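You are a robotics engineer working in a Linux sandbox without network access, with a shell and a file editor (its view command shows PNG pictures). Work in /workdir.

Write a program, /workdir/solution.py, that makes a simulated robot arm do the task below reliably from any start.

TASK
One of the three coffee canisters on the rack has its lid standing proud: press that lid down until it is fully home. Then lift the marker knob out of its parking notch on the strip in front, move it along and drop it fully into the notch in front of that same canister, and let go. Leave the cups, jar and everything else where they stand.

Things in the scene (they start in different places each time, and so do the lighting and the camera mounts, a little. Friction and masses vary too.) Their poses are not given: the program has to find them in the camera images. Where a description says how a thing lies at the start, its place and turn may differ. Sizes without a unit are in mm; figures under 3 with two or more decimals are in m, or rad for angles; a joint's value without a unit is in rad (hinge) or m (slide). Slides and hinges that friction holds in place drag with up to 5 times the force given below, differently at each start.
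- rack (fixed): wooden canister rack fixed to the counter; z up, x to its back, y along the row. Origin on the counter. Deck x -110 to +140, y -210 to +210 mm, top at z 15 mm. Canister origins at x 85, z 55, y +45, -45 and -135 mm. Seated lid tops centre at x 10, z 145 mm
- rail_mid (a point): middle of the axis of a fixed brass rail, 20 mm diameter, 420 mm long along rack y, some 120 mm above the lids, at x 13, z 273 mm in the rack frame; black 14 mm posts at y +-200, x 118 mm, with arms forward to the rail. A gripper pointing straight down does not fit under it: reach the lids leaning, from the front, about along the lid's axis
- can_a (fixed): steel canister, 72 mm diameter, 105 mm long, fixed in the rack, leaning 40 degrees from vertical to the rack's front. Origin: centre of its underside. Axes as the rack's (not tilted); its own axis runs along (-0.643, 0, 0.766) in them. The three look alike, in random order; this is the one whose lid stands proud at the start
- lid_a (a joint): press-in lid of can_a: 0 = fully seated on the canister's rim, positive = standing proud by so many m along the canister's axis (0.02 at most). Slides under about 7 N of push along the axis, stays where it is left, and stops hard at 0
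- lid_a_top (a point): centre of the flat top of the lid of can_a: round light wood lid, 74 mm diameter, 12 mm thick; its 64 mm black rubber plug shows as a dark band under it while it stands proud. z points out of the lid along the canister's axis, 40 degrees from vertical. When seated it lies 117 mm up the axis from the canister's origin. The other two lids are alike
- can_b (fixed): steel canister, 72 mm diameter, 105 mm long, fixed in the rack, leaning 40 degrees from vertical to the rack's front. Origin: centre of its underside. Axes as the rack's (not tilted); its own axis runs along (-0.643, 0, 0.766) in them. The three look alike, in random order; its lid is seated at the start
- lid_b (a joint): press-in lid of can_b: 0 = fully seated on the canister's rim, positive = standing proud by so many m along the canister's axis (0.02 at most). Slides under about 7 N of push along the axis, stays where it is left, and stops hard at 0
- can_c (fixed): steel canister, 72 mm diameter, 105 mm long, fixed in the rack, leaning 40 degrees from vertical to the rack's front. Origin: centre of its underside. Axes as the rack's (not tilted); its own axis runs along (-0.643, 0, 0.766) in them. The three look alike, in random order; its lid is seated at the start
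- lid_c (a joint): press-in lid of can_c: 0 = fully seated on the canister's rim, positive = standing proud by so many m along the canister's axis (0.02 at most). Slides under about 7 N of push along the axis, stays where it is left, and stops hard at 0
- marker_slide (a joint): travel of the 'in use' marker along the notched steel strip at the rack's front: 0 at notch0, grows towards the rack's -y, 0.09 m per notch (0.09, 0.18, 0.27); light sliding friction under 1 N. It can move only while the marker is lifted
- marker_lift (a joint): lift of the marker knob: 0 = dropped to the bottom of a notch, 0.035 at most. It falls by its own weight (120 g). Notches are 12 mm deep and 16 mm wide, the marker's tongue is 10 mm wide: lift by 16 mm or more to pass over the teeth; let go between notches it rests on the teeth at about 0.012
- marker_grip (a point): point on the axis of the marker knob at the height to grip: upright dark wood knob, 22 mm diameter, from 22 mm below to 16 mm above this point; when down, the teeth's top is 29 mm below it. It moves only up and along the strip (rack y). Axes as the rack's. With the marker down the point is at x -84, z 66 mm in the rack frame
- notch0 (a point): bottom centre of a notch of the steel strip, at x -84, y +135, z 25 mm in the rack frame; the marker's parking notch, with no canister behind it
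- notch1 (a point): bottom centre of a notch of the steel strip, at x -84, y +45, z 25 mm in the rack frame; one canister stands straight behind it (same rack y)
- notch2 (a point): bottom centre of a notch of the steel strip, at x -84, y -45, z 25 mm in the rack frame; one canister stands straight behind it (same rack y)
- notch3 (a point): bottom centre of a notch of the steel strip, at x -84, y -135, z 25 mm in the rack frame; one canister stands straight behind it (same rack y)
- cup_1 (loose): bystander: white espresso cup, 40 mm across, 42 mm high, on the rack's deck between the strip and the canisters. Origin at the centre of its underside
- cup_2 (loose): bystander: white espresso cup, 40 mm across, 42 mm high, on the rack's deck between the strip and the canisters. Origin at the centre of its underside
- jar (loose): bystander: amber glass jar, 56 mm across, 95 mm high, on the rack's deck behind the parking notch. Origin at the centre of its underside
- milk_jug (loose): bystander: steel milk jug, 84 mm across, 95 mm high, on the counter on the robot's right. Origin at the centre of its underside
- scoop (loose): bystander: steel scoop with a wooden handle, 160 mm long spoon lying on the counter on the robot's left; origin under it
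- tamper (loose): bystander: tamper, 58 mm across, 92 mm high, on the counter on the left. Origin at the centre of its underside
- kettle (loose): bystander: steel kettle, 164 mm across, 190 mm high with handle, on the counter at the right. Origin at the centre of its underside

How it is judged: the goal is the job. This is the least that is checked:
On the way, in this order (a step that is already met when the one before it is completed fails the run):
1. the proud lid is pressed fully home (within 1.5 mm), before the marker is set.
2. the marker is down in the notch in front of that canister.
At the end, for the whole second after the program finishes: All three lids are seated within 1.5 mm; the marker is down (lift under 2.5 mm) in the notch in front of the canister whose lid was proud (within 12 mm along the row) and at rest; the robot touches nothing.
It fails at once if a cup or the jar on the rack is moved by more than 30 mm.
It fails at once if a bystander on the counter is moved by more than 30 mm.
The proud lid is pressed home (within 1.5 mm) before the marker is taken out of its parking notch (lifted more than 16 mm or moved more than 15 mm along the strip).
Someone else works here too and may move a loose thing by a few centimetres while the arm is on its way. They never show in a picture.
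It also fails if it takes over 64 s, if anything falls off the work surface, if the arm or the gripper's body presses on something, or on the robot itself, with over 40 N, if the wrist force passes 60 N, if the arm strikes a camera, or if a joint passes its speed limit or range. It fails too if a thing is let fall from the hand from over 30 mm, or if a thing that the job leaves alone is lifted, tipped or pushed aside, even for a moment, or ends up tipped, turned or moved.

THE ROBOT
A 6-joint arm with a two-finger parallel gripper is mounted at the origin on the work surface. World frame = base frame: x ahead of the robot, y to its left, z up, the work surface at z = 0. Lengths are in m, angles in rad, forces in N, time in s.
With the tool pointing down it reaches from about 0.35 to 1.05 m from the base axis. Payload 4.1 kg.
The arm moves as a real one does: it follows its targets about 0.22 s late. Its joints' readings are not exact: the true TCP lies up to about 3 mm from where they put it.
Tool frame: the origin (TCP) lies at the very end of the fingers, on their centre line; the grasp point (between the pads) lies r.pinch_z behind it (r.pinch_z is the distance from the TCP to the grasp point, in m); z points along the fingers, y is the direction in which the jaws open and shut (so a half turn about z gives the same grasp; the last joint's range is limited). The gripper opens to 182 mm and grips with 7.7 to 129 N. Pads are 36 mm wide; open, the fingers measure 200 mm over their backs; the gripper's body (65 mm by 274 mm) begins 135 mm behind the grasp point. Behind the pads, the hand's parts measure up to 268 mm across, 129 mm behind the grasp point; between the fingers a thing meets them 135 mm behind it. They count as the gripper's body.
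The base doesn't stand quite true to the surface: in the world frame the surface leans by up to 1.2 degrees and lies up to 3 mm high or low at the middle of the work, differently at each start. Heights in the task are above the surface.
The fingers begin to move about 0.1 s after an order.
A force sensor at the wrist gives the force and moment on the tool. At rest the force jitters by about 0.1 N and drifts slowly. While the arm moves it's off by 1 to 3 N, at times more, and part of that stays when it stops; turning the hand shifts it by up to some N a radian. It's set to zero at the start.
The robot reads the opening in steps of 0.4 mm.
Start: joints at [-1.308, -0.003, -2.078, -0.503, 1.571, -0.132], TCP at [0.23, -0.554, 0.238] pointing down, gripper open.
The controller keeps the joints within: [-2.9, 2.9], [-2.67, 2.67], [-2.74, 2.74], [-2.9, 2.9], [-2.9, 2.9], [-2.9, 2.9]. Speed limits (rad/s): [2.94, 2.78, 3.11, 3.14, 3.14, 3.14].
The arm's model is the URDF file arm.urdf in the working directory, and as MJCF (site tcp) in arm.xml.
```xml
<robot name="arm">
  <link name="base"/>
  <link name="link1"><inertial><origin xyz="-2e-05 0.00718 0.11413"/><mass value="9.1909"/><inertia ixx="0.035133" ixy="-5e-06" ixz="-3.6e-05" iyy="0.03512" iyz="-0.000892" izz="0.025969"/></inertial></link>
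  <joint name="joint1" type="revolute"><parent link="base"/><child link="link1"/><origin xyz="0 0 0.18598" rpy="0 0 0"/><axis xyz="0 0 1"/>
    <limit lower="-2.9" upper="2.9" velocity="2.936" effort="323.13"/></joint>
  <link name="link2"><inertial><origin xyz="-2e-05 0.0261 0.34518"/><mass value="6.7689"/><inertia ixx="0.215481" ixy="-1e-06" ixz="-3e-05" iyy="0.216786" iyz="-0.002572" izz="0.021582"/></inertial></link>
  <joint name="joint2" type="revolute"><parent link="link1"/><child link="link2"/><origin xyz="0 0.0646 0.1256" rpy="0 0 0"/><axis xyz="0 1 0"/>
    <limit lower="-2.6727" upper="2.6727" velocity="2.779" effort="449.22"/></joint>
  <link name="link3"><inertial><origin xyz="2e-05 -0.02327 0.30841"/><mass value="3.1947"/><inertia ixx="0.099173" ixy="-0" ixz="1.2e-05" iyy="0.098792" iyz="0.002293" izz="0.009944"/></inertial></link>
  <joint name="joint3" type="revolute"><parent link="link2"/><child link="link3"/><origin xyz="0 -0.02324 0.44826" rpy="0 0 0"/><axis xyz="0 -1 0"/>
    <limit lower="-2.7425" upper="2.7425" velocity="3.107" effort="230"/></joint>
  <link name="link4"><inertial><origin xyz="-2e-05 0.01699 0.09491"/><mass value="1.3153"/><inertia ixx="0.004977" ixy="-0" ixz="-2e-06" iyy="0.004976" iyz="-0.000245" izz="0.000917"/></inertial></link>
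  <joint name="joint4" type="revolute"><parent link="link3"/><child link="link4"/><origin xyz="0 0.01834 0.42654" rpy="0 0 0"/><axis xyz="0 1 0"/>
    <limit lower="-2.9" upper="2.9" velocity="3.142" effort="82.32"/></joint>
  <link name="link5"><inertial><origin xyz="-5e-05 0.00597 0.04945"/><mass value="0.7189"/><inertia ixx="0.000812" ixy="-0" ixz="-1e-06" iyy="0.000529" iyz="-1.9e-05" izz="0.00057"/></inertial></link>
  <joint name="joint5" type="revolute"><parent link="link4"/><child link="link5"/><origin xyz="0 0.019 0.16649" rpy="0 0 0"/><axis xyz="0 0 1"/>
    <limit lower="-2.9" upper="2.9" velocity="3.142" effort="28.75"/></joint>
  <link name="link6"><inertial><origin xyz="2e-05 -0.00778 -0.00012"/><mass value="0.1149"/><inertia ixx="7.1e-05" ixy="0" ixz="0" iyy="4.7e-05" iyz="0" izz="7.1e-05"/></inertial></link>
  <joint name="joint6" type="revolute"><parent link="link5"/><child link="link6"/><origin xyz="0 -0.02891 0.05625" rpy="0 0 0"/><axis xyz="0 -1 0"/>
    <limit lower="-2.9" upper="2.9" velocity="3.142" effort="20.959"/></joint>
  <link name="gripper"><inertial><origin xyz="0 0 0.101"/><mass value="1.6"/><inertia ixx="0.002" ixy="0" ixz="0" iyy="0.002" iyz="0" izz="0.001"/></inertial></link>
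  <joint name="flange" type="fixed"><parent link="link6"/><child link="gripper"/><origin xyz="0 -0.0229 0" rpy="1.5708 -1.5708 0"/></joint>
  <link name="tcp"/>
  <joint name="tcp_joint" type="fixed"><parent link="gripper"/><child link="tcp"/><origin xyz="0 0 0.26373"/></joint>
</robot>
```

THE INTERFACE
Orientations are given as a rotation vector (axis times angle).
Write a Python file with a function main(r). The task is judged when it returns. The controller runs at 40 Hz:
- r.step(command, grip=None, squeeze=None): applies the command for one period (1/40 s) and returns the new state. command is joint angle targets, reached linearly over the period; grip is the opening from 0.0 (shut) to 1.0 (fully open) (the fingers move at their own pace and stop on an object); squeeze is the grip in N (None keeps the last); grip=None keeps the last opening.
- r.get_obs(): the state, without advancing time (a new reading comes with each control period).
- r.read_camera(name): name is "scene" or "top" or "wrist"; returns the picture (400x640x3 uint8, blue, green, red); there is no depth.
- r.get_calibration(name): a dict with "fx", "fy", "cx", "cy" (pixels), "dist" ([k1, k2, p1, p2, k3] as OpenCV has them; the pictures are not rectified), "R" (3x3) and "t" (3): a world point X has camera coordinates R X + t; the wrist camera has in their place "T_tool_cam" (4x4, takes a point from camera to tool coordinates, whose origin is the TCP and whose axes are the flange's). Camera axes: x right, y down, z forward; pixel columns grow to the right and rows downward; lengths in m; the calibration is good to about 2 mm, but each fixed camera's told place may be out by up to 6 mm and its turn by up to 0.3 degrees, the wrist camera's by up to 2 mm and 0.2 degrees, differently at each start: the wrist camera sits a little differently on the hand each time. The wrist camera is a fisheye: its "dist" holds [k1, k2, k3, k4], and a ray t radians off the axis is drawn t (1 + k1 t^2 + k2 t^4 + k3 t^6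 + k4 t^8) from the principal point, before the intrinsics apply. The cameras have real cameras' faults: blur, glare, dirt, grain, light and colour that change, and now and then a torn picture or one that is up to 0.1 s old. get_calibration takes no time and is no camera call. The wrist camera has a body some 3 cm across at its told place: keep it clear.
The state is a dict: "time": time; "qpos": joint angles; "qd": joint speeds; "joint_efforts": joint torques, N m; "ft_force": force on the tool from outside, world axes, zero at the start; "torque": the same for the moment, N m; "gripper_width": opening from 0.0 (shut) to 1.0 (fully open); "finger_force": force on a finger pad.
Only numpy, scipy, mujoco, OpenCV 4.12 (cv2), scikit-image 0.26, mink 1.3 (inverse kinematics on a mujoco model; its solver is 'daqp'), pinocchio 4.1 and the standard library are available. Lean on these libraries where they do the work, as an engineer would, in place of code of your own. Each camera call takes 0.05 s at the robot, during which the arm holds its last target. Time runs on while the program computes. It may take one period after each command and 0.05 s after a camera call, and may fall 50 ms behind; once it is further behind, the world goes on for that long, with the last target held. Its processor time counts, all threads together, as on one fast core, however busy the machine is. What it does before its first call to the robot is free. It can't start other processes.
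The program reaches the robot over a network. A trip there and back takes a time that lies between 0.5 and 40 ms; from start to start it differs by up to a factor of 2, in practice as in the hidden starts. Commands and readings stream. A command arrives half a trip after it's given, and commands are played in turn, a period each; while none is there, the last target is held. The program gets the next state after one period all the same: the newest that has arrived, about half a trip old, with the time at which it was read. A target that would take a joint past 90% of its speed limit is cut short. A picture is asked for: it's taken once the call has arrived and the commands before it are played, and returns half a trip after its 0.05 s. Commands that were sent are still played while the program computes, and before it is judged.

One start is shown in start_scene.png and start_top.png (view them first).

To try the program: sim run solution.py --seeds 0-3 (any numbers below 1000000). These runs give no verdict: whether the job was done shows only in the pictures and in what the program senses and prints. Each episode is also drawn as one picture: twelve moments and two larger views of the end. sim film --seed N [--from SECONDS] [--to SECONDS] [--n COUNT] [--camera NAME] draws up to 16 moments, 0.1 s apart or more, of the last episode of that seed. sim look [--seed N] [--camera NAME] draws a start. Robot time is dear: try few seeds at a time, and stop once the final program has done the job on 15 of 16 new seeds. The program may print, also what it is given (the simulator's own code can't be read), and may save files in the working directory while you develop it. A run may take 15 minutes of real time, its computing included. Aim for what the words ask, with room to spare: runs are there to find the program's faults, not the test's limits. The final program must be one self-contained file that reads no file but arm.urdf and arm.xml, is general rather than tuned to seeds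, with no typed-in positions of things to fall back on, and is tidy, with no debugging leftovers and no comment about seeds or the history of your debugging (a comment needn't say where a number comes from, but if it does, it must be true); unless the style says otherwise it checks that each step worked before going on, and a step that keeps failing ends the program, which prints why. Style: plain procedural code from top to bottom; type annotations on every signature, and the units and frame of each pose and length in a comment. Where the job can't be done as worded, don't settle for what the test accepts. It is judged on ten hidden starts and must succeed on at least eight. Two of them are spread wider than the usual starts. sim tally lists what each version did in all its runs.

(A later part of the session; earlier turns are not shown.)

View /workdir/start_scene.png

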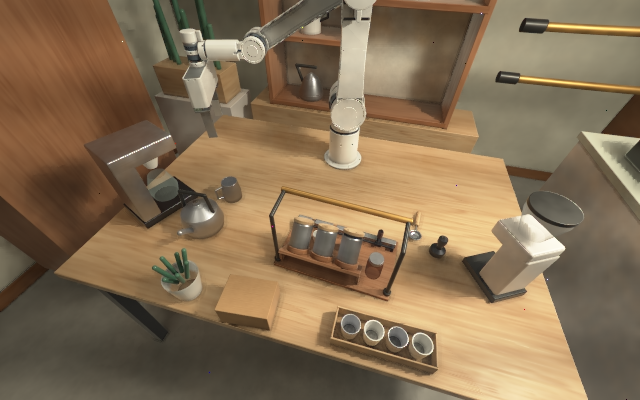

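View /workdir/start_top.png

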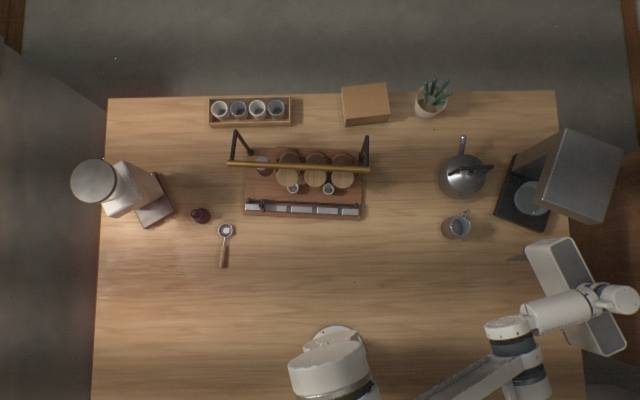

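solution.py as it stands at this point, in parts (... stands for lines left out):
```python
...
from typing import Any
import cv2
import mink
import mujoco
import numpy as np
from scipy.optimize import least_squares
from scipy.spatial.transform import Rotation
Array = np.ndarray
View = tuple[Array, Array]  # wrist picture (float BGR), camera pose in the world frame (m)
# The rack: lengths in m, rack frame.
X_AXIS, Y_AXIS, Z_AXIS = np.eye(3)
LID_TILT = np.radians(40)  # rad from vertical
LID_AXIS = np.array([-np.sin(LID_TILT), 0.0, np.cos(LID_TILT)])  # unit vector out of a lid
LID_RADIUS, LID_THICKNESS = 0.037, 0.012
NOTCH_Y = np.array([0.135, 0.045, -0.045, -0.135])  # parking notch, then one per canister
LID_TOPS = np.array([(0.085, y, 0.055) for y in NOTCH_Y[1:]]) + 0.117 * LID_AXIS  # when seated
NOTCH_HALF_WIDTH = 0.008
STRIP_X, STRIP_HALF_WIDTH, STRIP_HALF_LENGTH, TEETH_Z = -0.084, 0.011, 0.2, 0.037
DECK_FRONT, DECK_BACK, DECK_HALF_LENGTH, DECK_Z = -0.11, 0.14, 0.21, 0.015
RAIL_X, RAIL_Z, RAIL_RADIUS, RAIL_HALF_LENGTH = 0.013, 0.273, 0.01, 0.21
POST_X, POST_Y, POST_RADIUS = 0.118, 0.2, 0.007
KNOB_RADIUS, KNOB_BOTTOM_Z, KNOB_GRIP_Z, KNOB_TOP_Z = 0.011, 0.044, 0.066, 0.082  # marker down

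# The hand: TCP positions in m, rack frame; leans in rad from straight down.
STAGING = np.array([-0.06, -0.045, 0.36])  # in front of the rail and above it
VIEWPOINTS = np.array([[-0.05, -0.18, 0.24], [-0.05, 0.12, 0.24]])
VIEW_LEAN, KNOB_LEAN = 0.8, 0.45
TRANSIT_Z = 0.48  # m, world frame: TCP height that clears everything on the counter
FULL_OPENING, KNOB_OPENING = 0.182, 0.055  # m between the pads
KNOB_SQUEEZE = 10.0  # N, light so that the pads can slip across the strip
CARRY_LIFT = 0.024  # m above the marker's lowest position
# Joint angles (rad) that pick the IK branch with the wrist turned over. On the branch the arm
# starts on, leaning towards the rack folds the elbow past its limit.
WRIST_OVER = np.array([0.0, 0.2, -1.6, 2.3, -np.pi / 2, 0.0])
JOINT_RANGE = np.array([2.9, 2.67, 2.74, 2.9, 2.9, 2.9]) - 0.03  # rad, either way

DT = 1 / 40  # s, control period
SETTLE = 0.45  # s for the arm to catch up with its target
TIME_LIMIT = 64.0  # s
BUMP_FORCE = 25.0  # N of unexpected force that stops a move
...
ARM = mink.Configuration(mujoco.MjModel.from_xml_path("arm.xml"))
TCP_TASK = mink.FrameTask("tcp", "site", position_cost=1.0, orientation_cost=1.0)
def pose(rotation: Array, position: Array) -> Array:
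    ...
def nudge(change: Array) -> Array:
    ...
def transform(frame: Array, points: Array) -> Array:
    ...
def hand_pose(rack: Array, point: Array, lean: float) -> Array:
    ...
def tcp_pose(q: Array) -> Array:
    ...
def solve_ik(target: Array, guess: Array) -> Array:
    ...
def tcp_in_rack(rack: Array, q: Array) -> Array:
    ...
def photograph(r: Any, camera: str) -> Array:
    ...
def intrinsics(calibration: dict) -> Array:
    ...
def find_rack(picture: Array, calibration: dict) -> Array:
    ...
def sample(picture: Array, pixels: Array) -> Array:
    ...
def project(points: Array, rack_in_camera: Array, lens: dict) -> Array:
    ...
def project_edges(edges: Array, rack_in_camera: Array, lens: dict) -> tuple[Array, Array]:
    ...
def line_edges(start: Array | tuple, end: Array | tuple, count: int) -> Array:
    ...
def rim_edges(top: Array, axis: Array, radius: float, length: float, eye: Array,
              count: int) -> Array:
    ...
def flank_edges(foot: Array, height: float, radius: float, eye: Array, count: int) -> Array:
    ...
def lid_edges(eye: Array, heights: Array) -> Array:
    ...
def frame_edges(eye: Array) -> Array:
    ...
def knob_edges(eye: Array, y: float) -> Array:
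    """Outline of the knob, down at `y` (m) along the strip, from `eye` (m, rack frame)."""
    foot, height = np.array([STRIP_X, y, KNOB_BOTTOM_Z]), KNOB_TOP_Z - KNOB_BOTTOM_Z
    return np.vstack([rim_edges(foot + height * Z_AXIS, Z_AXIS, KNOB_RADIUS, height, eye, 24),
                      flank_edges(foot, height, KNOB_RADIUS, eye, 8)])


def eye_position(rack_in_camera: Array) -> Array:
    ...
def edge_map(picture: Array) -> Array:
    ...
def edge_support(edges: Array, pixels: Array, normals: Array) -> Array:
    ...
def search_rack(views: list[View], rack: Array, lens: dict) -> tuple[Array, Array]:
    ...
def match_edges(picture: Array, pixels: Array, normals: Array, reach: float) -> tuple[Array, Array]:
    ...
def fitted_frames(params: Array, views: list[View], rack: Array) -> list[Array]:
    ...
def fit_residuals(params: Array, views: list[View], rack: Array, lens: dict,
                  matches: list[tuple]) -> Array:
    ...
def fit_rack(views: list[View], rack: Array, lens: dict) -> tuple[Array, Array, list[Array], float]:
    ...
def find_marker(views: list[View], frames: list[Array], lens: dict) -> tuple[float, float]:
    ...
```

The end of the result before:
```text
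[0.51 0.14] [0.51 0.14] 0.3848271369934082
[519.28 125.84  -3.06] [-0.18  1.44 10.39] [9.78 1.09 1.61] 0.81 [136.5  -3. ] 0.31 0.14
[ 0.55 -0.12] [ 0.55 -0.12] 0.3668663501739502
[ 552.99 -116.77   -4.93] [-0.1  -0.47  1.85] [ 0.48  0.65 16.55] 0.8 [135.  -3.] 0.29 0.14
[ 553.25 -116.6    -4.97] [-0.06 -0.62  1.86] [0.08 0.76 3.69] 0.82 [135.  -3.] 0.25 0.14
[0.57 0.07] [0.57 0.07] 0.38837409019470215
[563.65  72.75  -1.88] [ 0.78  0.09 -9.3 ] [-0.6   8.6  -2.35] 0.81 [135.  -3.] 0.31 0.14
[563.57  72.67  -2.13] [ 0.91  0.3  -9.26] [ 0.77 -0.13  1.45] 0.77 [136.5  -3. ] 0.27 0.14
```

```bash
cd /workdir; cat > t8.py <<'E'
from solution import *
import pickle,glob,time
def draw(views,fr,h,cal,my=.135,ml=0):
    o=[]
    for (im,_),f in zip(views,fr):
        e=eye_position(f);M=np.vstack([lid_edges(e,h),frame_edges(e),knob_edges(e,my)+[0,0,ml,0,0,0]]);uv,n=project_edges(M,f,cal)
        of,w=match_edges(im,uv,n,1.5)
        c=((uv.min(0)+uv.max(0))/2).astype(int);x0,y0=c[0]-98,c[1]-66
        cr=im[y0:y0+132,x0:x0+196]
        z=cv2.resize(((cr/np.percentile(cr,98)).clip(0,1)**.8*255).astype('u1'),None,fx=5,fy=5,interpolation=cv2.INTER_CUBIC)
        for u in uv: cv2.circle(z,tuple(((u-(x0,y0)+.5)*5).astype(int)),1,(0,255,0),-1)
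        o.append(z[::-1,::-1])
    return np.hstack(o)
if __name__=='__main__':
  o=[]
  for f,i in [('d/e_548_-121.pkl',0),('d/e_548_-121.pkl',2),('d/e_568_74.pkl',0)]:
    D=pickle.load(open(f,'rb'));cal=D['cal']
    views=[(np.median(i,0).astype('f4'),tcp_pose(q)@cal['T_tool_cam']) for i,q in D['views']][i:i+2]
    rack,h,fr,g=fit_rack(views,D['rack'],cal);o.append(draw(views,fr,h,cal))
  cv2.imwrite('m.png',np.vstack(o))
E
python3 t8.py
```

View /workdir/m.png

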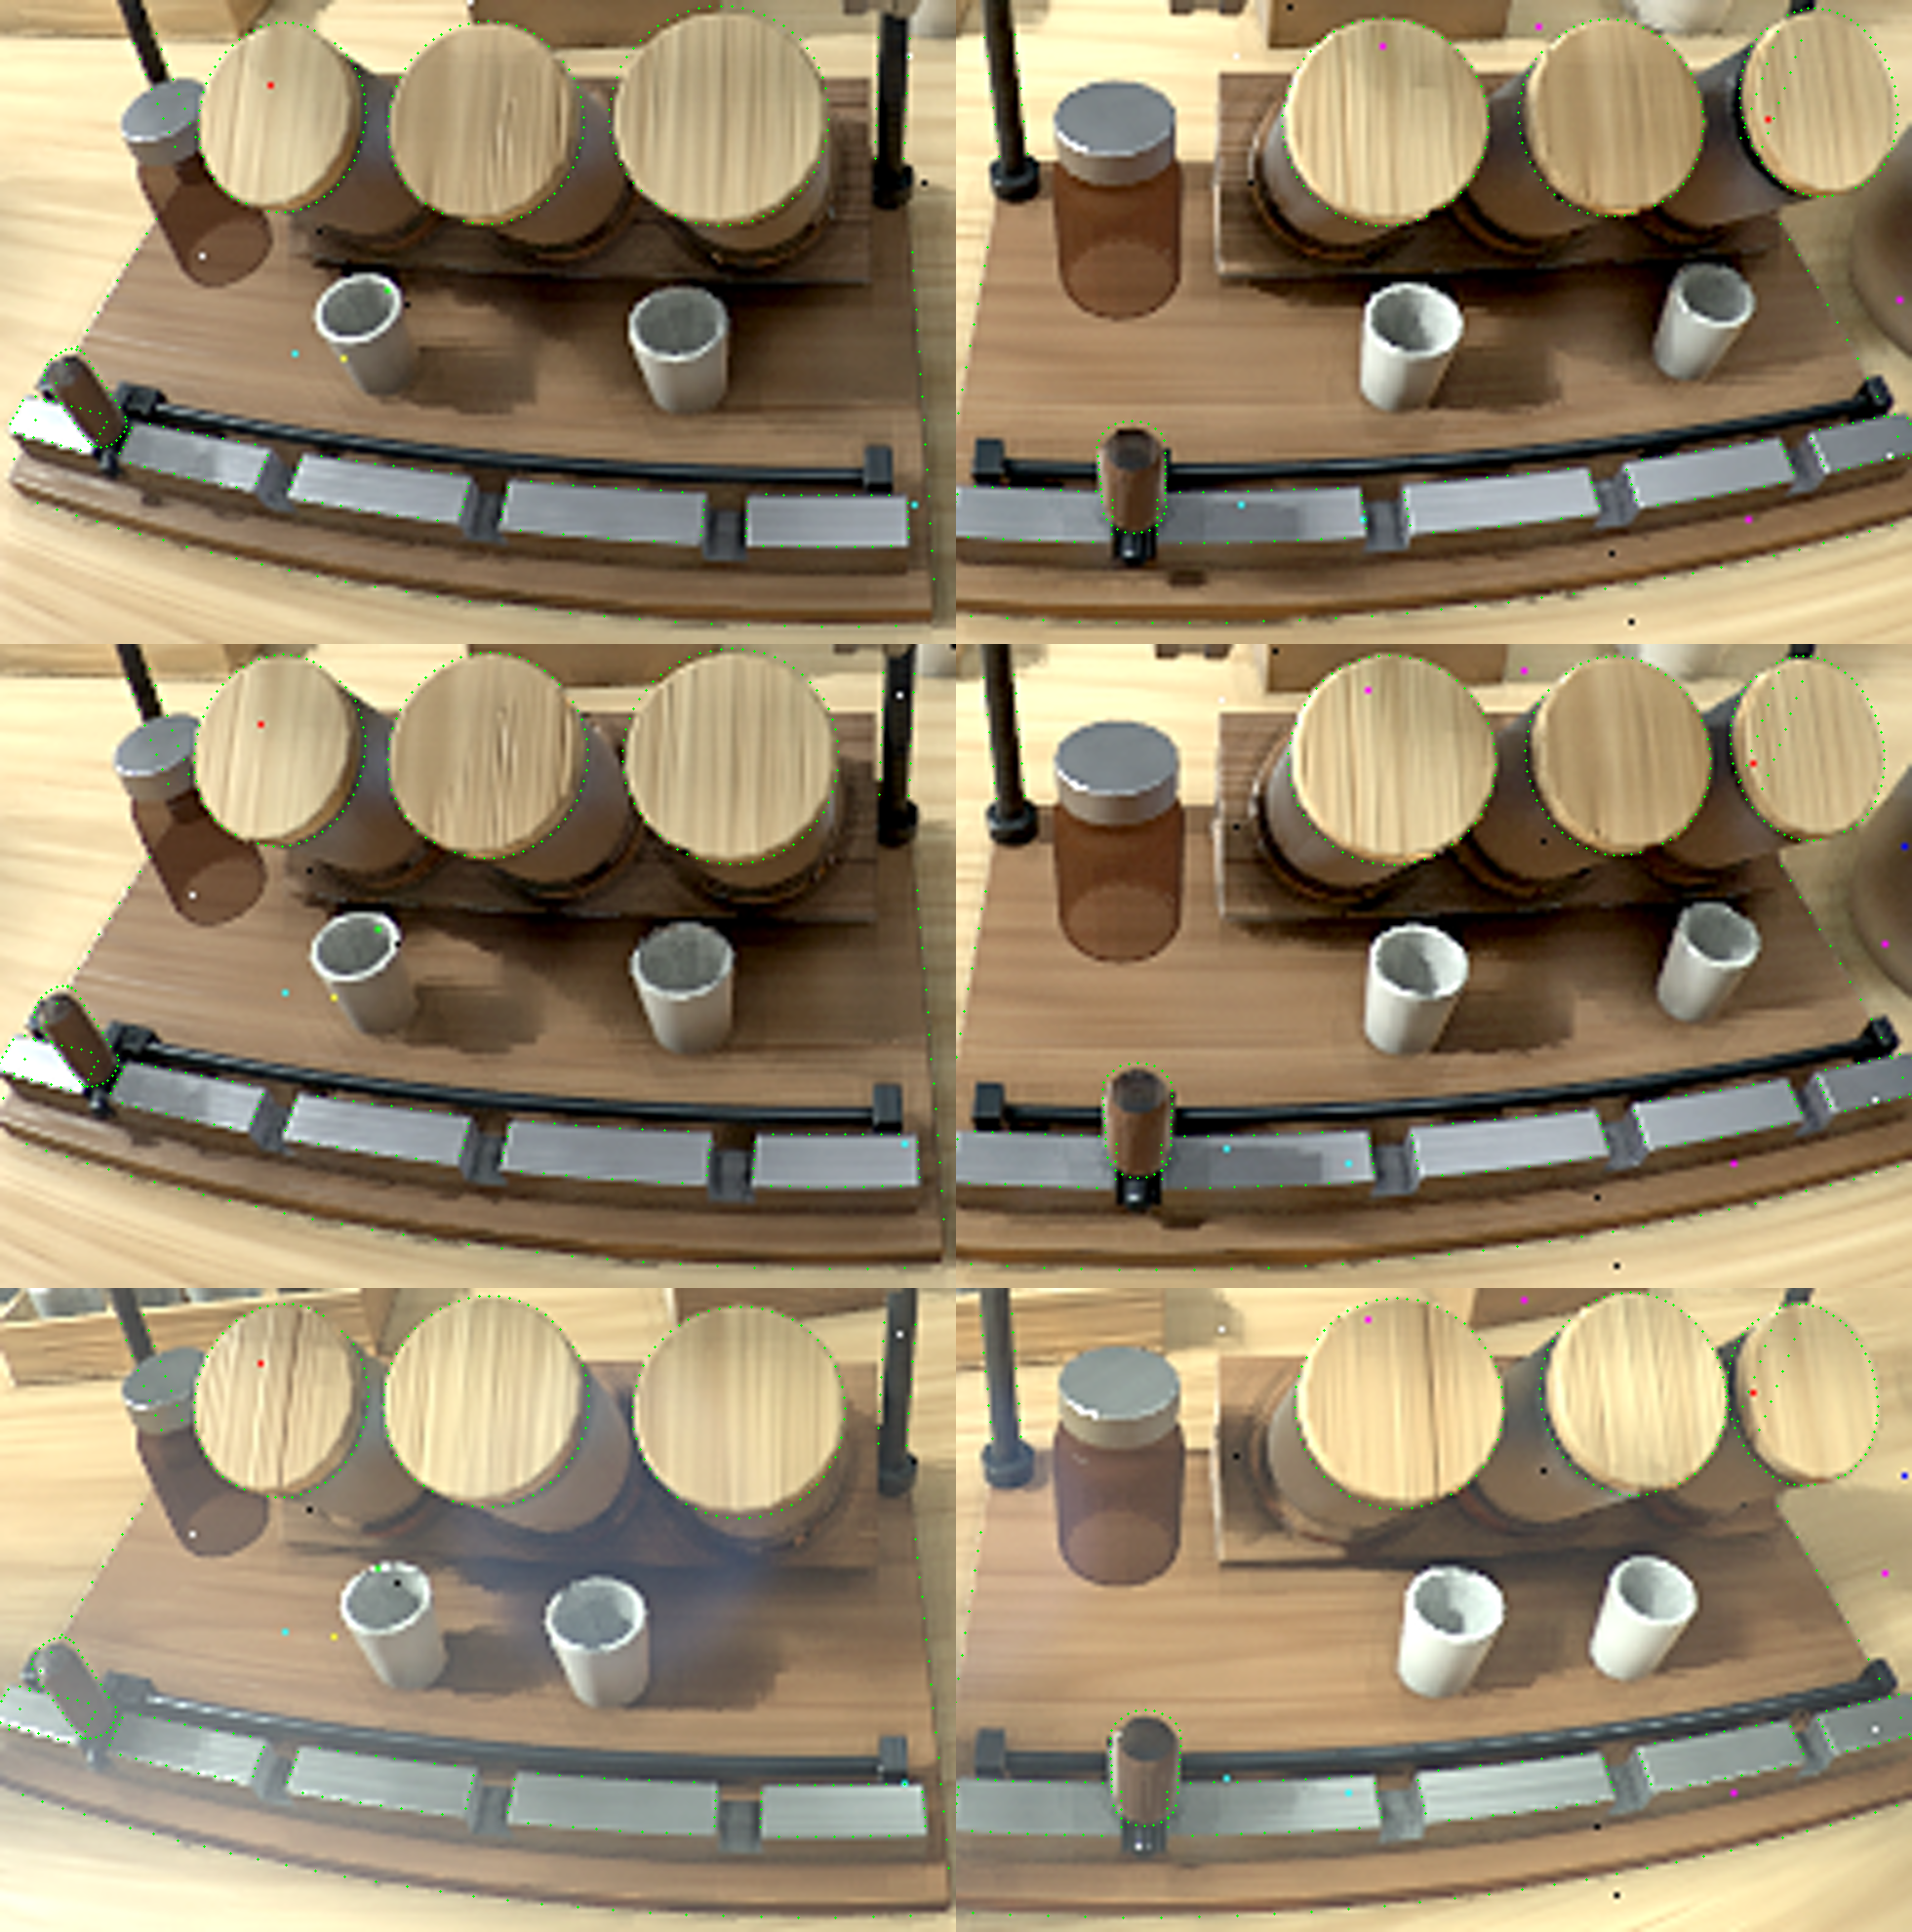

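```bash
cd /workdir; python3 - <<'E'
s=open('solution.py').read()
s=s.replace('''    return np.vstack([rim_edges(foot + height * Z_AXIS, Z_AXIS, KNOB_RADIUS, height, eye, 24),
''','''    return np.vstack([rim_edges(foot + height * Z_AXIS, Z_AXIS, KNOB_END_RADIUS, height, eye, 24),
''').replace('''KNOB_RADIUS, KNOB_BOTTOM_Z, KNOB_GRIP_Z, KNOB_TOP_Z = 0.011, 0.044, 0.066, 0.082  # marker down''','''KNOB_RADIUS, KNOB_END_RADIUS = 0.011, 0.0085  # it narrows at both ends
KNOB_BOTTOM_Z, KNOB_GRIP_Z, KNOB_TOP_Z = 0.044, 0.066, 0.082  # with the marker down''').replace('KNOB_SQUEEZE = 10.0','KNOB_SQUEEZE = 12.0').replace("NOTCH_HALF_WIDTH = 0.008","NOTCH_HALF_WIDTH, NOTCH_DEPTH = 0.008, 0.012")
s+='''

# ---------------------------------------------------------------- motion

def ease(seconds: float) -> Array:
    """Minimum-jerk progress from 0 to 1, one value per control period."""
    t = np.linspace(0, 1, round(seconds / DT) + 1)[1:]
    return t ** 3 * (10 - 15 * t + 6 * t ** 2)


def hold(r: Any, q: Array, seconds: float = SETTLE) -> Array:
    """Keep the joint target `q`. Returns the wrist force at the end (N, world axes)."""
    forces = [r.step(q)["ft_force"] for _ in range(round(seconds / DT))]
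    return np.mean(forces[-5:], axis=0)


def follow(r: Any, path: list[Array]) -> tuple[Array, bool]:
    """Play joint targets (rad), stopping on a bump. Returns the last one and whether all went."""
    rest = r.get_obs()["ft_force"]
    for q in path:
        state = r.step(q)
        if np.linalg.norm(state["ft_force"] - rest) > BUMP_FORCE:
            return r.step(state["qpos"])["qpos"], False
    return path[-1], True


def line_path(q: Array, target: Array, seconds: float) -> list[Array]:
    """Joint targets that take the TCP in a straight line to the world pose `target` (m)."""
    start = tcp_pose(q)
    turn = Rotation.from_matrix(start[:3, :3].T @ target[:3, :3]).as_rotvec()
    path = [q]
    for s in ease(seconds):
        rotation = start[:3, :3] @ Rotation.from_rotvec(s * turn).as_matrix()
        path.append(solve_ik(pose(rotation, (1 - s) * start[:3, 3] + s * target[:3, 3]), path[-1]))
    return path[1:]


def move(r: Any, path: list[Array]) -> Array:
    """Play joint targets (rad) that should meet nothing. Returns the last one."""
    q, clear = follow(r, path)
    if not clear:
        raise RuntimeError("the hand met something where the way should be free")
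    return q


def move_hand(r: Any, q: Array, rack: Array, point: Array, lean: float, seconds: float) -> Array:
    """Move straight through free space to `point` (m, rack frame). Returns the joint target."""
    return move(r, line_path(q, hand_pose(rack, point, lean), seconds))


def set_opening(r: Any, q: Array, opening: float) -> None:
    """Order the fingers to `opening` (m between the pads)."""
    r.step(q, grip=opening / FULL_OPENING, squeeze=KNOB_SQUEEZE)


# ---------------------------------------------------------------- steps of the job

def go_to_rack(r: Any, rack: Array) -> Array:
    """Rise, then swing to the rack (world pose, m) while turning the wrist over."""
    q = r.get_obs()["qpos"]
    set_opening(r, q, 0.0)
    raised = tcp_pose(q)
    raised[2, 3] = TRANSIT_Z
    q = move(r, line_path(q, raised, 1.1))
    staging = solve_ik(hand_pose(rack, STAGING, VIEW_LEAN), WRIST_OVER)
    return move(r, [q + s * (staging - q) for s in ease(3.0)])


def survey(r: Any, q: Array, rack: Array) -> tuple[Array, Array, Array, float, float]:
    """Look at the rack from both sides, given its world pose so far (m).

    Returns the joint target, the rack's world pose, each lid's height above its seat (m), and
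    the marker's y (m, rack frame) and lift (m).
    """
    lens = r.get_calibration("wrist")
    for shift in (0.0, 0.03, -0.03):  # m along the row, to dodge glare or dirt on the lens
        views = []
        for point in VIEWPOINTS + shift * Y_AXIS:
            q = move_hand(r, q, rack, point, VIEW_LEAN, 1.4)
            hold(r, q)
            picture = photograph(r, "wrist")
            views.append((picture, tcp_pose(r.get_obs()["qpos"]) @ lens["T_tool_cam"]))
        fitted, heights, frames, quality = fit_rack(views, rack, lens)
        lowest, middle, _ = np.sort(heights)
        if quality > 0.5 and middle - lowest < 0.005:
            return q, fitted, heights - (lowest + middle) / 2, *find_marker(views, frames, lens)
        print(f"Unclear views: {quality:.0%} of the outline found, lids at {heights.round(4)} m.")
    raise RuntimeError("the wrist camera's views do not match the rack")


def press_lid(r: Any, q: Array, rack: Array, lid: int, height: float) -> tuple[Array, bool]:
    """Push a lid standing `height` m proud along its axis with the shut fingertips.

    It is home when the force climbs well above the force it slid at. Returns the joint target
    and whether that hard stop was felt at about the place of the seat.
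    """
    clear = LID_TOPS[lid] + 0.05 * LID_AXIS  # m, rack frame
    q = move_hand(r, q, rack, clear, LID_TILT, 1.2)
    q = move_hand(r, q, rack, LID_TOPS[lid] + (height + 0.007) * LID_AXIS, LID_TILT, 0.7)
    rest = hold(r, q)
    target, outward = tcp_pose(q), rack[:3, :3] @ LID_AXIS  # world frame
    stop_force, touch_level, sliding_forces = 42.0, None, []  # N; m above the seat; N
    while True:
        state = r.step(q)
        force = (state["ft_force"] - rest) @ outward
        level = (tcp_in_rack(rack, state["qpos"]) - LID_TOPS[lid]) @ LID_AXIS
        if force > stop_force or (tcp_in_rack(rack, q) - LID_TOPS[lid]) @ LID_AXIS < -0.012:
            break
        if touch_level is None and force > 3.5:
            touch_level = level
        if touch_level is not None and touch_level - level > 0.002:
            sliding_forces.append(force)
            stop_force = min(np.median(sliding_forces) + 12, 46.0)
        # The arm runs on after a stop, so the speed (m/s) falls as the force grows.
        target[:3, 3] -= DT * np.clip((48 - force) * 1e-4, 0.0008, 0.0035) * outward
        q = solve_ik(target, q)
    home = force > stop_force and abs(level) < 0.006
    print(f"Pressed lid {lid + 1}: {force:.0f} N at {level * 1e3:+.1f} mm from the seat as seen.")
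    q = state["qpos"]
    for q in line_path(q, hand_pose(rack, clear, LID_TILT), 0.9):
        r.step(q)
    return q, home


def lower_marker(r: Any, q: Array, rack: Array, floor_z: float, rest: Array) -> tuple[Array, bool]:
    """Lower the held marker until the TCP is at `floor_z` (m, rack frame) or it meets something.

    `rest` is the wrist force without contact (N, world axes). Returns the joint target and
    whether the marker got down into a notch.
    """
    target, up = tcp_pose(q), rack[:3, 2]  # world frame
    for _ in range(round(5.0 / DT)):
        target[:3, 3] -= DT * 0.01 * up
        q = solve_ik(target, q)
        state = r.step(q)
        gap = tcp_in_rack(rack, state["qpos"])[2] - floor_z  # m
        if gap < 0.002 or (state["ft_force"] - rest) @ up > 5.0:
            break
    hold(r, state["qpos"], 0.3)
    return state["qpos"], gap < NOTCH_DEPTH / 2


def set_marker(r: Any, q: Array, rack: Array, marker_y: float, lift: float, goal_y: float) -> Array:
    """Carry the marker from `marker_y` and `lift` to the notch at `goal_y` (m, rack frame)."""
    # TCP (m, rack frame) that has the pads on the knob with the marker down at y = 0.
    down = np.array([STRIP_X, 0, KNOB_GRIP_Z]) + r.pinch_z * np.array(
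        [np.sin(KNOB_LEAN), 0, -np.cos(KNOB_LEAN)])
    above = np.array([-0.015, 0, 0.06])  # m, rack frame, from the knob to a clear place over it
    grasp = down + (0, marker_y, lift)
    set_opening(r, q, KNOB_OPENING)
    q = move_hand(r, q, rack, grasp + above, KNOB_LEAN, 1.2)
    q = move_hand(r, q, rack, grasp, KNOB_LEAN, 0.9)
    rest = hold(r, q)
    set_opening(r, q, 0.0)
    hold(r, q, 0.7)
    width = r.get_obs()["gripper_width"] * FULL_OPENING  # m
    if abs(width - 2 * KNOB_RADIUS) > 0.004:
        print(f"Missed the knob: the fingers stopped {width * 1e3:.0f} mm apart.")
    else:
        floor_z = down[2]
        for shift in (0.0, -0.004, 0.004):  # m along the row, tried if it lands on a tooth
            here = tcp_in_rack(rack, q)
            here[2] = floor_z + CARRY_LIFT
            q, clear = follow(r, line_path(q, hand_pose(rack, here, KNOB_LEAN), 0.9))
            hold(r, q)
            there = np.array([down[0], goal_y + shift, here[2]])
            if clear and tcp_in_rack(rack, r.get_obs()["qpos"])[2] > floor_z + NOTCH_DEPTH + 0.005:
                seconds = 0.9 + 6 * abs(there[1] - here[1])
                q, clear = follow(r, line_path(q, hand_pose(rack, there, KNOB_LEAN), seconds))
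                hold(r, q)
            q, seated = lower_marker(r, q, rack, floor_z, rest)
            if seated or not clear:
                break
            print("The marker landed on a tooth.")
            floor_z = tcp_in_rack(rack, r.get_obs()["qpos"])[2] - NOTCH_DEPTH
    set_opening(r, q, KNOB_OPENING)
    hold(r, q, 0.6)
    q = move_hand(r, q, rack, tcp_in_rack(rack, q) + above, KNOB_LEAN, 0.8)
    set_opening(r, q, 0.0)
    return q


def require_time(r: Any, seconds: float, purpose: str) -> None:
    """End the job if less than `seconds` is left."""
    if r.get_obs()["time"] + seconds > TIME_LIMIT:
        raise RuntimeError(f"no time is left to {purpose}")


def do_job(r: Any) -> None:
    """The whole job; raises RuntimeError with the reason if a step keeps failing."""
    rack = find_rack(photograph(r, "top"), r.get_calibration("top"))  # world pose, m
    q = go_to_rack(r, rack)
    q, rack, heights, marker_y, lift = survey(r, q, rack)
    lid = int(heights.argmax())
    print(f"Lids stand {(heights * 1e3).round(1)} mm proud.")
    if heights[lid] < 0.004:
        raise RuntimeError("no lid stands clearly proud")

    for _ in range(2):
        q, home = press_lid(r, q, rack, lid, heights[lid])
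        q, rack, heights, marker_y, lift = survey(r, q, rack)
        print(f"Lids stand {(heights * 1e3).round(1)} mm proud.")
        if home and heights.max() < 0.004:
            break
    else:
        raise RuntimeError("the lid does not go home")

    # The parked marker can yield only towards the other notches, so the grasp errs that way.
    marker_y, lift, goal_y = NOTCH_Y[0] - 0.0015, 0.0, NOTCH_Y[lid + 1]  # m, rack frame
    for _ in range(3):
        require_time(r, 17.0, "set the marker")
        q = set_marker(r, q, rack, marker_y, lift, goal_y)
        q, rack, heights, marker_y, lift = survey(r, q, rack)
        print(f"Marker seen {(marker_y - goal_y) * 1e3:+.1f} mm from its notch, {lift * 1e3:.0f} mm up.")
        if abs(marker_y - goal_y) < 0.006 and lift < NOTCH_DEPTH / 2:
            print(f"Done: lid {lid + 1} is home and the marker is in notch {lid + 1}.")
            return
    raise RuntimeError("the marker does not go into its notch")


def main(r: Any) -> None:
    """Do the job, or print why it could not be done."""
    try:
        do_job(r)
    except RuntimeError as reason:
        print(f"Stopped: {reason}.")
'''
open('solution.py','w').write(s)
E
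cat > wrap.py <<'E'

import pickle as _p
_main=main
class _P:
    def __init__(s,r): s.r=r;s.pinch_z=r.pinch_z;s.log=[];s.tag='';s.fits=[]
    def step(s,q,grip=None,squeeze=None):
        o=s.r.step(q,grip,squeeze);s.log.append((s.tag,np.array(q),o));return o
    def __getattr__(s,k): return getattr(s.r,k)
def main(r):
    p=_P(r);g=globals()
    def tag(n):
        f=g[n]
        def w(*a):
            t=p.tag;p.tag=n;x=f(*a);p.tag=t;return x
        g[n]=w
    for n in('press_lid','set_marker','lower_marker','survey'):tag(n)
    f=g['fit_rack']
    def fr(v,rk,l):
        x=f(v,rk,l);p.fits.append(([(a.astype('u1'),b) for a,b in v],rk,l,x));print('   fit',(x[0][:3,3]*1e3).round(1),(x[1]*1e3).round(1),round(x[3],2),round(r.get_obs()['time'],1));return x
    g['fit_rack']=fr
    try: _main(p)
    finally:
        n='d/r_%d_%d.pkl'%tuple(p.fits[0][1][:2,3]*1e3);print(n);_p.dump(dict(log=p.log,fits=p.fits),open(n,'wb'))
E
cat > clear.py <<'E'
from solution import *
import itertools,time
class R:
    pinch_z=.0115
q0=np.array([-1.308, -0.003, -2.078, -0.503, 1.571, -0.132])
def box(a,b,n): return np.stack(np.meshgrid(*[np.linspace(x,y,k) for x,y,k in zip(a,b,n)]),-1).reshape(-1,3)
H=np.vstack([box((-.018,-.012,-.146),(.018,.012,0),(2,2,10)),box((-.033,-.137,-.25),(.033,.137,-.14),(2,12,5)),box((.06,0,-.26),(.09,.025,-.23),(2,2,2))])
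def seg(P,a,b):
    a,b=np.array(a),np.array(b);t=((P-a)@(b-a)/((b-a)@(b-a))).clip(0,1);return np.linalg.norm(P-a-t[:,None]*(b-a),axis=1).min()
for x,y,yaw in itertools.product((.46,.5,.66),(-.18,.18),(-.3,.3)):
    rack=nudge(np.array([x,y,0,0,0,yaw]))
    try:
        T=tcp_pose(q0);T[2,3]=TRANSIT_Z;P=line_path(q0,T,1.1);st=solve_ik(hand_pose(rack,STAGING,VIEW_LEAN),WRIST_OVER)
        P+=[P[-1]+s*(st-P[-1]) for s in ease(3)];n0=len(P)
        V=[(v,VIEW_LEAN,1.4) for v in VIEWPOINTS]
        for p,l,t in V+[(LID_TOPS[2]+.05*LID_AXIS,.7,1.2),(LID_TOPS[2],.7,1)]+V+[((-.094,.135,.115),.45,1.2),((-.079,.135,.055),.45,1),((-.079,-.135,.055),.45,2.5),((-.094,-.135,.115),.45,1)]+V:
            P+=line_path(P[-1],hand_pose(rack,np.array(p),l),t)
    except RuntimeError as e: print(x,y,yaw,e,p,l);continue
    P=np.array(P);o=[]
    for q in P[::2]:
        W=transform(tcp_pose(q),H);X=ARM.data.xpos.copy();A=np.vstack([W,X[4:7]]);L=transform(np.linalg.inv(rack),W)
        sh=X[2]-(0,0,0);
        o.append([seg(L,(.013,.21,.273),(.013,-.21,.273))-.01,seg(W,X[2],X[3])-.06,seg(W,(0,0,0),(0,0,.31))-.085,seg(X[5:7],X[2],X[3])-.1,seg(W,X[3],X[4])-.045,A[A[:,1]<-.3][:,2].min() if (A[:,1]<-.3).any() and len(o)>22 else 9,X[4][1]])
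    print(x,y,yaw,'rail,upper,base,wrist-upper,fore,zright,j4y',np.min(o,0).round(3),'q',abs(P).max(0).round(2)[2:],'v',(abs(np.diff(P,axis=0)).max()*40).round(2))
t=time.time();line_path(st,hand_pose(rack,VIEWPOINTS[1],.8),1.4);print(time.time()-t)
E
python3 clear.py
```

```text
0.46 -0.18 -0.3 rail,upper,base,wrist-upper,fore,zright,j4y [ 0.042  0.116  0.114  0.132  0.087  0.063 -0.467] q [2.08 2.39 2.24 0.88] v 2.28
0.46 -0.18 0.3 rail,upper,base,wrist-upper,fore,zright,j4y [ 0.042  0.025  0.071  0.084  0.057  0.047 -0.648] q [2.08 2.77 2.37 1.49] v 2.46
0.46 0.18 -0.3 rail,upper,base,wrist-upper,fore,zright,j4y [ 0.042  0.076  0.066  0.092  0.075  0.414 -0.344] q [2.11 2.44 1.57 1.02] v 1.58
0.46 0.18 0.3 rail,upper,base,wrist-upper,fore,zright,j4y [ 0.042  0.116  0.114  0.132  0.103  0.438 -0.344] q [2.08 2.34 2.16 0.72] v 2.15
0.5 -0.18 -0.3 rail,upper,base,wrist-upper,fore,zright,j4y [ 0.042  0.154  0.151  0.163  0.1    0.063 -0.454] q [2.08 2.35 2.18 0.74] v 2.22
0.5 -0.18 0.3 rail,upper,base,wrist-upper,fore,zright,j4y [ 0.042  0.068  0.109  0.118  0.056  0.047 -0.642] q [2.08 2.74 2.36 1.38] v 2.46
0.5 0.18 -0.3 rail,upper,base,wrist-upper,fore,zright,j4y [ 0.042  0.112  0.103  0.121  0.082  0.417 -0.344] q [2.08 2.46 1.57 0.96] v 1.61
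0.5 0.18 0.3 rail,upper,base,wrist-upper,fore,zright,j4y [ 0.042  0.154  0.151  0.163  0.111  0.438 -0.344] q [2.08 2.32 2.12 0.64] v 2.15
0.66 -0.18 -0.3 rail,upper,base,wrist-upper,fore,zright,j4y [ 0.042  0.247  0.302  0.23   0.129  0.063 -0.408] q [2.08 2.34 1.95 0.41] v 2.08
0.66 -0.18 0.3 rail,upper,base,wrist-upper,fore,zright,j4y [ 0.042  0.13   0.266  0.142  0.058  0.047 -0.608] q [2.08 2.85 2.3  1.07] v 2.4
0.66 0.18 -0.3 rail,upper,base,wrist-upper,fore,zright,j4y [ 0.042  0.173  0.253  0.168  0.086  0.43  -0.344] q [2.08 2.69 1.57 0.79] v 1.68
0.66 0.18 0.3 rail,upper,base,wrist-upper,fore,zright,j4y [ 0.042  0.245  0.302  0.228  0.123  0.442 -0.344] q [2.08 2.36 2.01 0.48] v 2.13
0.0055408477783203125
```

```bash
cd /workdir; cat > t9.py <<'E'
from solution import *
np.set_printoptions(precision=2,suppress=True,linewidth=150)
q0=np.array([-1.308, -0.003, -2.078, -0.503, 1.571, -0.132]);T=tcp_pose(q0);T[2,3]=TRANSIT_Z;q1=solve_ik(T,q0)
for x,y,yaw in [(.5,-.13,.21),(.5,-.18,.3),(.62,-.13,.21),(.66,-.18,.3),(.66,.18,-.3)]:
    rack=nudge(np.array([x,y,0,0,0,yaw]));q=WRIST_OVER;print(x,y,yaw)
    for p,l in [(STAGING,.8),(STAGING,1.),(VIEWPOINTS[0],.8),(VIEWPOINTS[0],.9),((-.05,-.15,.24),.8),(VIEWPOINTS[1],.8),(LID_TOPS[2],.7),((-.079,-.135,.055),.45),((-.079,-.135,.055),.6)]:
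        q=solve_ik(hand_pose(rack,np.array(p),l),q);print('  ',np.array(p),l,q,ARM.data.xpos[4])
    st=solve_ik(hand_pose(rack,STAGING,.8),WRIST_OVER)
    print(np.array([tcp_pose(q1+s*(st-q1))[:3,3] for s in np.linspace(0,1,11)]).T)
E
python3 t9.py
```

```text
0.5 -0.13 0.21
   [-0.06 -0.04  0.36] 0.8 [-1.04  0.26 -1.54  2.6  -2.32 -1.12] [ 0.32 -0.43  0.65]
   [-0.06 -0.04  0.36] 1.0 [-1.16  0.25 -1.68  2.48 -2.54 -1.21] [ 0.26 -0.44  0.6 ]
   [-0.05 -0.18  0.24] 0.8 [-1.11  0.63 -1.32  2.51 -2.34 -1.22] [ 0.35 -0.57  0.51]
   [-0.05 -0.18  0.24] 0.9 [-1.16  0.64 -1.38  2.45 -2.45 -1.25] [ 0.32 -0.57  0.49]
   [-0.05 -0.15  0.24] 0.8 [-1.09  0.57 -1.42  2.46 -2.34 -1.2 ] [ 0.34 -0.53  0.52]
   [-0.05  0.12  0.24] 0.8 [-0.7   0.01 -2.    2.14 -2.17 -0.73] [ 0.34 -0.21  0.58]
   [ 0.01 -0.14  0.14] 0.7 [-0.9   0.67 -1.38  2.3  -2.19 -1.  ] [ 0.45 -0.48  0.46]
   [-0.08 -0.14  0.06] 0.45 [-0.95  0.76 -1.44  2.31 -1.98 -1.12] [ 0.43 -0.5   0.38]
   [-0.08 -0.14  0.06] 0.6 [-1.04  0.75 -1.53  2.22 -2.14 -1.19] [ 0.37 -0.51  0.36]
[[ 0.23  0.11  0.01 -0.04 -0.03  0.04  0.14  0.25  0.34  0.41  0.45]
 [-0.55 -0.51 -0.5  -0.52 -0.58 -0.64 -0.66 -0.62 -0.5  -0.34 -0.19]
 [ 0.48  0.44  0.46  0.51  0.54  0.53  0.47  0.38  0.31  0.3   0.36]]
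0.5 -0.18 0.3
   [-0.06 -0.04  0.36] 0.8 [-1.11  0.43 -1.38  2.74 -2.36 -1.34] [ 0.32 -0.51  0.62]
   [-0.06 -0.04  0.36] 1.0 [-1.22  0.46 -1.51  2.66 -2.57 -1.47] [ 0.26 -0.53  0.55]
   [-0.05 -0.18  0.24] 0.8 [-1.13  0.82 -1.05  2.7  -2.36 -1.38] [ 0.37 -0.64  0.49]
   [-0.05 -0.18  0.24] 0.9 [-1.17  0.83 -1.1   2.66 -2.46 -1.42] [ 0.34 -0.65  0.46]
   [-0.05 -0.15  0.24] 0.8 [-1.13  0.75 -1.17  2.64 -2.36 -1.36] [ 0.36 -0.61  0.49]
   [-0.05  0.12  0.24] 0.8 [-0.95  0.19 -1.93  2.28 -2.32 -1.13] [ 0.31 -0.33  0.53]
   [ 0.01 -0.14  0.14] 0.7 [-0.96  0.83 -1.16  2.47 -2.23 -1.17] [ 0.46 -0.55  0.44]
   [-0.08 -0.14  0.06] 0.45 [-1.    0.9  -1.22  2.46 -2.   -1.27] [ 0.44 -0.57  0.37]
   [-0.08 -0.14  0.06] 0.6 [-1.08  0.9  -1.29  2.4  -2.16 -1.34] [ 0.38 -0.59  0.34]
[[ 0.23  0.11  0.01 -0.05 -0.04  0.02  0.12  0.23  0.32  0.4   0.46]
 [-0.55 -0.52 -0.5  -0.53 -0.6  -0.67 -0.69 -0.65 -0.53 -0.38 -0.24]
 [ 0.48  0.44  0.46  0.51  0.53  0.51  0.44  0.35  0.28  0.28  0.36]]
0.62 -0.13 0.21
   [-0.06 -0.04  0.36] 0.8 [-0.78  0.42 -1.23  2.55 -2.21 -0.81] [ 0.47 -0.38  0.69]
   [-0.06 -0.04  0.36] 1.0 [-0.86  0.33 -1.41  2.33 -2.4  -0.78] [ 0.41 -0.39  0.66]
   [-0.05 -0.18  0.24] 0.8 [-0.9   0.76 -1.    2.52 -2.27 -0.95] [ 0.5  -0.53  0.55]
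   [-0.05 -0.18  0.24] 0.9 [-0.94  0.73 -1.1   2.41 -2.37 -0.95] [ 0.47 -0.54  0.54]
   [-0.05 -0.15  0.24] 0.8 [-0.88  0.69 -1.11  2.46 -2.26 -0.92] [ 0.49 -0.5   0.56]
   [-0.05  0.12  0.24] 0.8 [-0.45  0.22 -1.71  2.1  -2.03 -0.5 ] [ 0.47 -0.16  0.6 ]
   [ 0.01 -0.14  0.14] 0.7 [-0.73  0.84 -1.02  2.38 -2.12 -0.8 ] [ 0.6  -0.45  0.49]
   [-0.08 -0.14  0.06] 0.45 [-0.76  0.92 -1.09  2.43 -1.94 -0.92] [ 0.58 -0.47  0.4 ]
   [-0.08 -0.14  0.06] 0.6 [-0.83  0.87 -1.23  2.28 -2.08 -0.95] [ 0.52 -0.48  0.39]
[[ 0.23  0.13  0.05  0.02  0.05  0.13  0.26  0.39  0.49  0.55  0.57]
 [-0.55 -0.52 -0.51 -0.55 -0.61 -0.67 -0.69 -0.65 -0.53 -0.36 -0.19]
 [ 0.48  0.45  0.47  0.53  0.57  0.57  0.52  0.45  0.37  0.33  0.36]]
0.66 -0.18 0.3
   [-0.06 -0.04  0.36] 0.8 [-0.81  0.66 -0.9   2.73 -2.27 -0.95] [ 0.53 -0.47  0.67]
   [-0.06 -0.04  0.36] 1.0 [-0.89  0.58 -1.1   2.51 -2.47 -0.93] [ 0.47 -0.48  0.64]
   [-0.05 -0.18  0.24] 0.8 [-0.89  1.11 -0.39  2.85 -2.3  -1.05] [ 0.56 -0.61  0.54]
   [-0.05 -0.18  0.24] 0.9 [-0.93  1.05 -0.55  2.71 -2.4  -1.05] [ 0.54 -0.61  0.52]
   [-0.05 -0.15  0.24] 0.8 [-0.88  0.99 -0.62  2.72 -2.29 -1.03] [ 0.56 -0.58  0.54]
   [-0.05  0.12  0.24] 0.8 [-0.59  0.38 -1.54  2.22 -2.16 -0.71] [ 0.51 -0.27  0.58]
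   [ 0.01 -0.14  0.14] 0.7 [-0.74  1.14 -0.5   2.68 -2.16 -0.92] [ 0.65 -0.52  0.47]
   [-0.08 -0.14  0.06] 0.45 [-0.77  1.18 -0.61  2.69 -1.96 -1.03] [ 0.64 -0.54  0.39]
   [-0.08 -0.14  0.06] 0.6 [-0.84  1.1  -0.79  2.53 -2.11 -1.06] [ 0.58 -0.56  0.38]
[[ 0.23  0.13  0.05  0.02  0.06  0.15  0.28  0.41  0.52  0.59  0.62]
 [-0.55 -0.53 -0.53 -0.58 -0.65 -0.72 -0.74 -0.7  -0.58 -0.41 -0.24]
 [ 0.48  0.45  0.48  0.54  0.58  0.57  0.52  0.43  0.36  0.32  0.36]]
0.66 0.18 -0.3
   [-0.06 -0.04  0.36] 0.8 [ 0.35  0.4  -1.19  2.45 -1.12  0.49] [0.54 0.26 0.72]
   [-0.06 -0.04  0.36] 1.0 [ 0.41  0.27 -1.4   2.17 -0.99  0.44] [0.48 0.27 0.7 ]
   [-0.05 -0.18  0.24] 0.8 [ 0.03  0.22 -1.66  2.05 -1.33  0.24] [0.5  0.08 0.62]
   [-0.05 -0.18  0.24] 0.9 [ 0.05  0.16 -1.77  1.92 -1.3   0.22] [0.47 0.08 0.61]
   [-0.05 -0.15  0.24] 0.8 [ 0.11  0.27 -1.62  2.07 -1.28  0.29] [0.51 0.12 0.61]
   [-0.05  0.12  0.24] 0.8 [ 0.58  0.82 -0.83  2.48 -0.99  0.7 ] [0.6  0.46 0.58]
   [ 0.01 -0.14  0.14] 0.7 [ 0.07  0.53 -1.46  2.05 -1.34  0.29] [0.61 0.1  0.52]
   [-0.08 -0.14  0.06] 0.45 [ 0.09  0.65 -1.51  2.13 -1.41  0.35] [0.62 0.11 0.43]
   [-0.08 -0.14  0.06] 0.6 [ 0.13  0.56 -1.66  1.93 -1.33  0.36] [0.56 0.13 0.43]
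[[ 0.23  0.22  0.2   0.21  0.25  0.34  0.45  0.56  0.63  0.65  0.59]
 [-0.55 -0.49 -0.45 -0.44 -0.44 -0.43 -0.39 -0.31 -0.17 -0.01  0.15]
 [ 0.48  0.44  0.45  0.47  0.51  0.54  0.54  0.52  0.47  0.41  0.36]]
```

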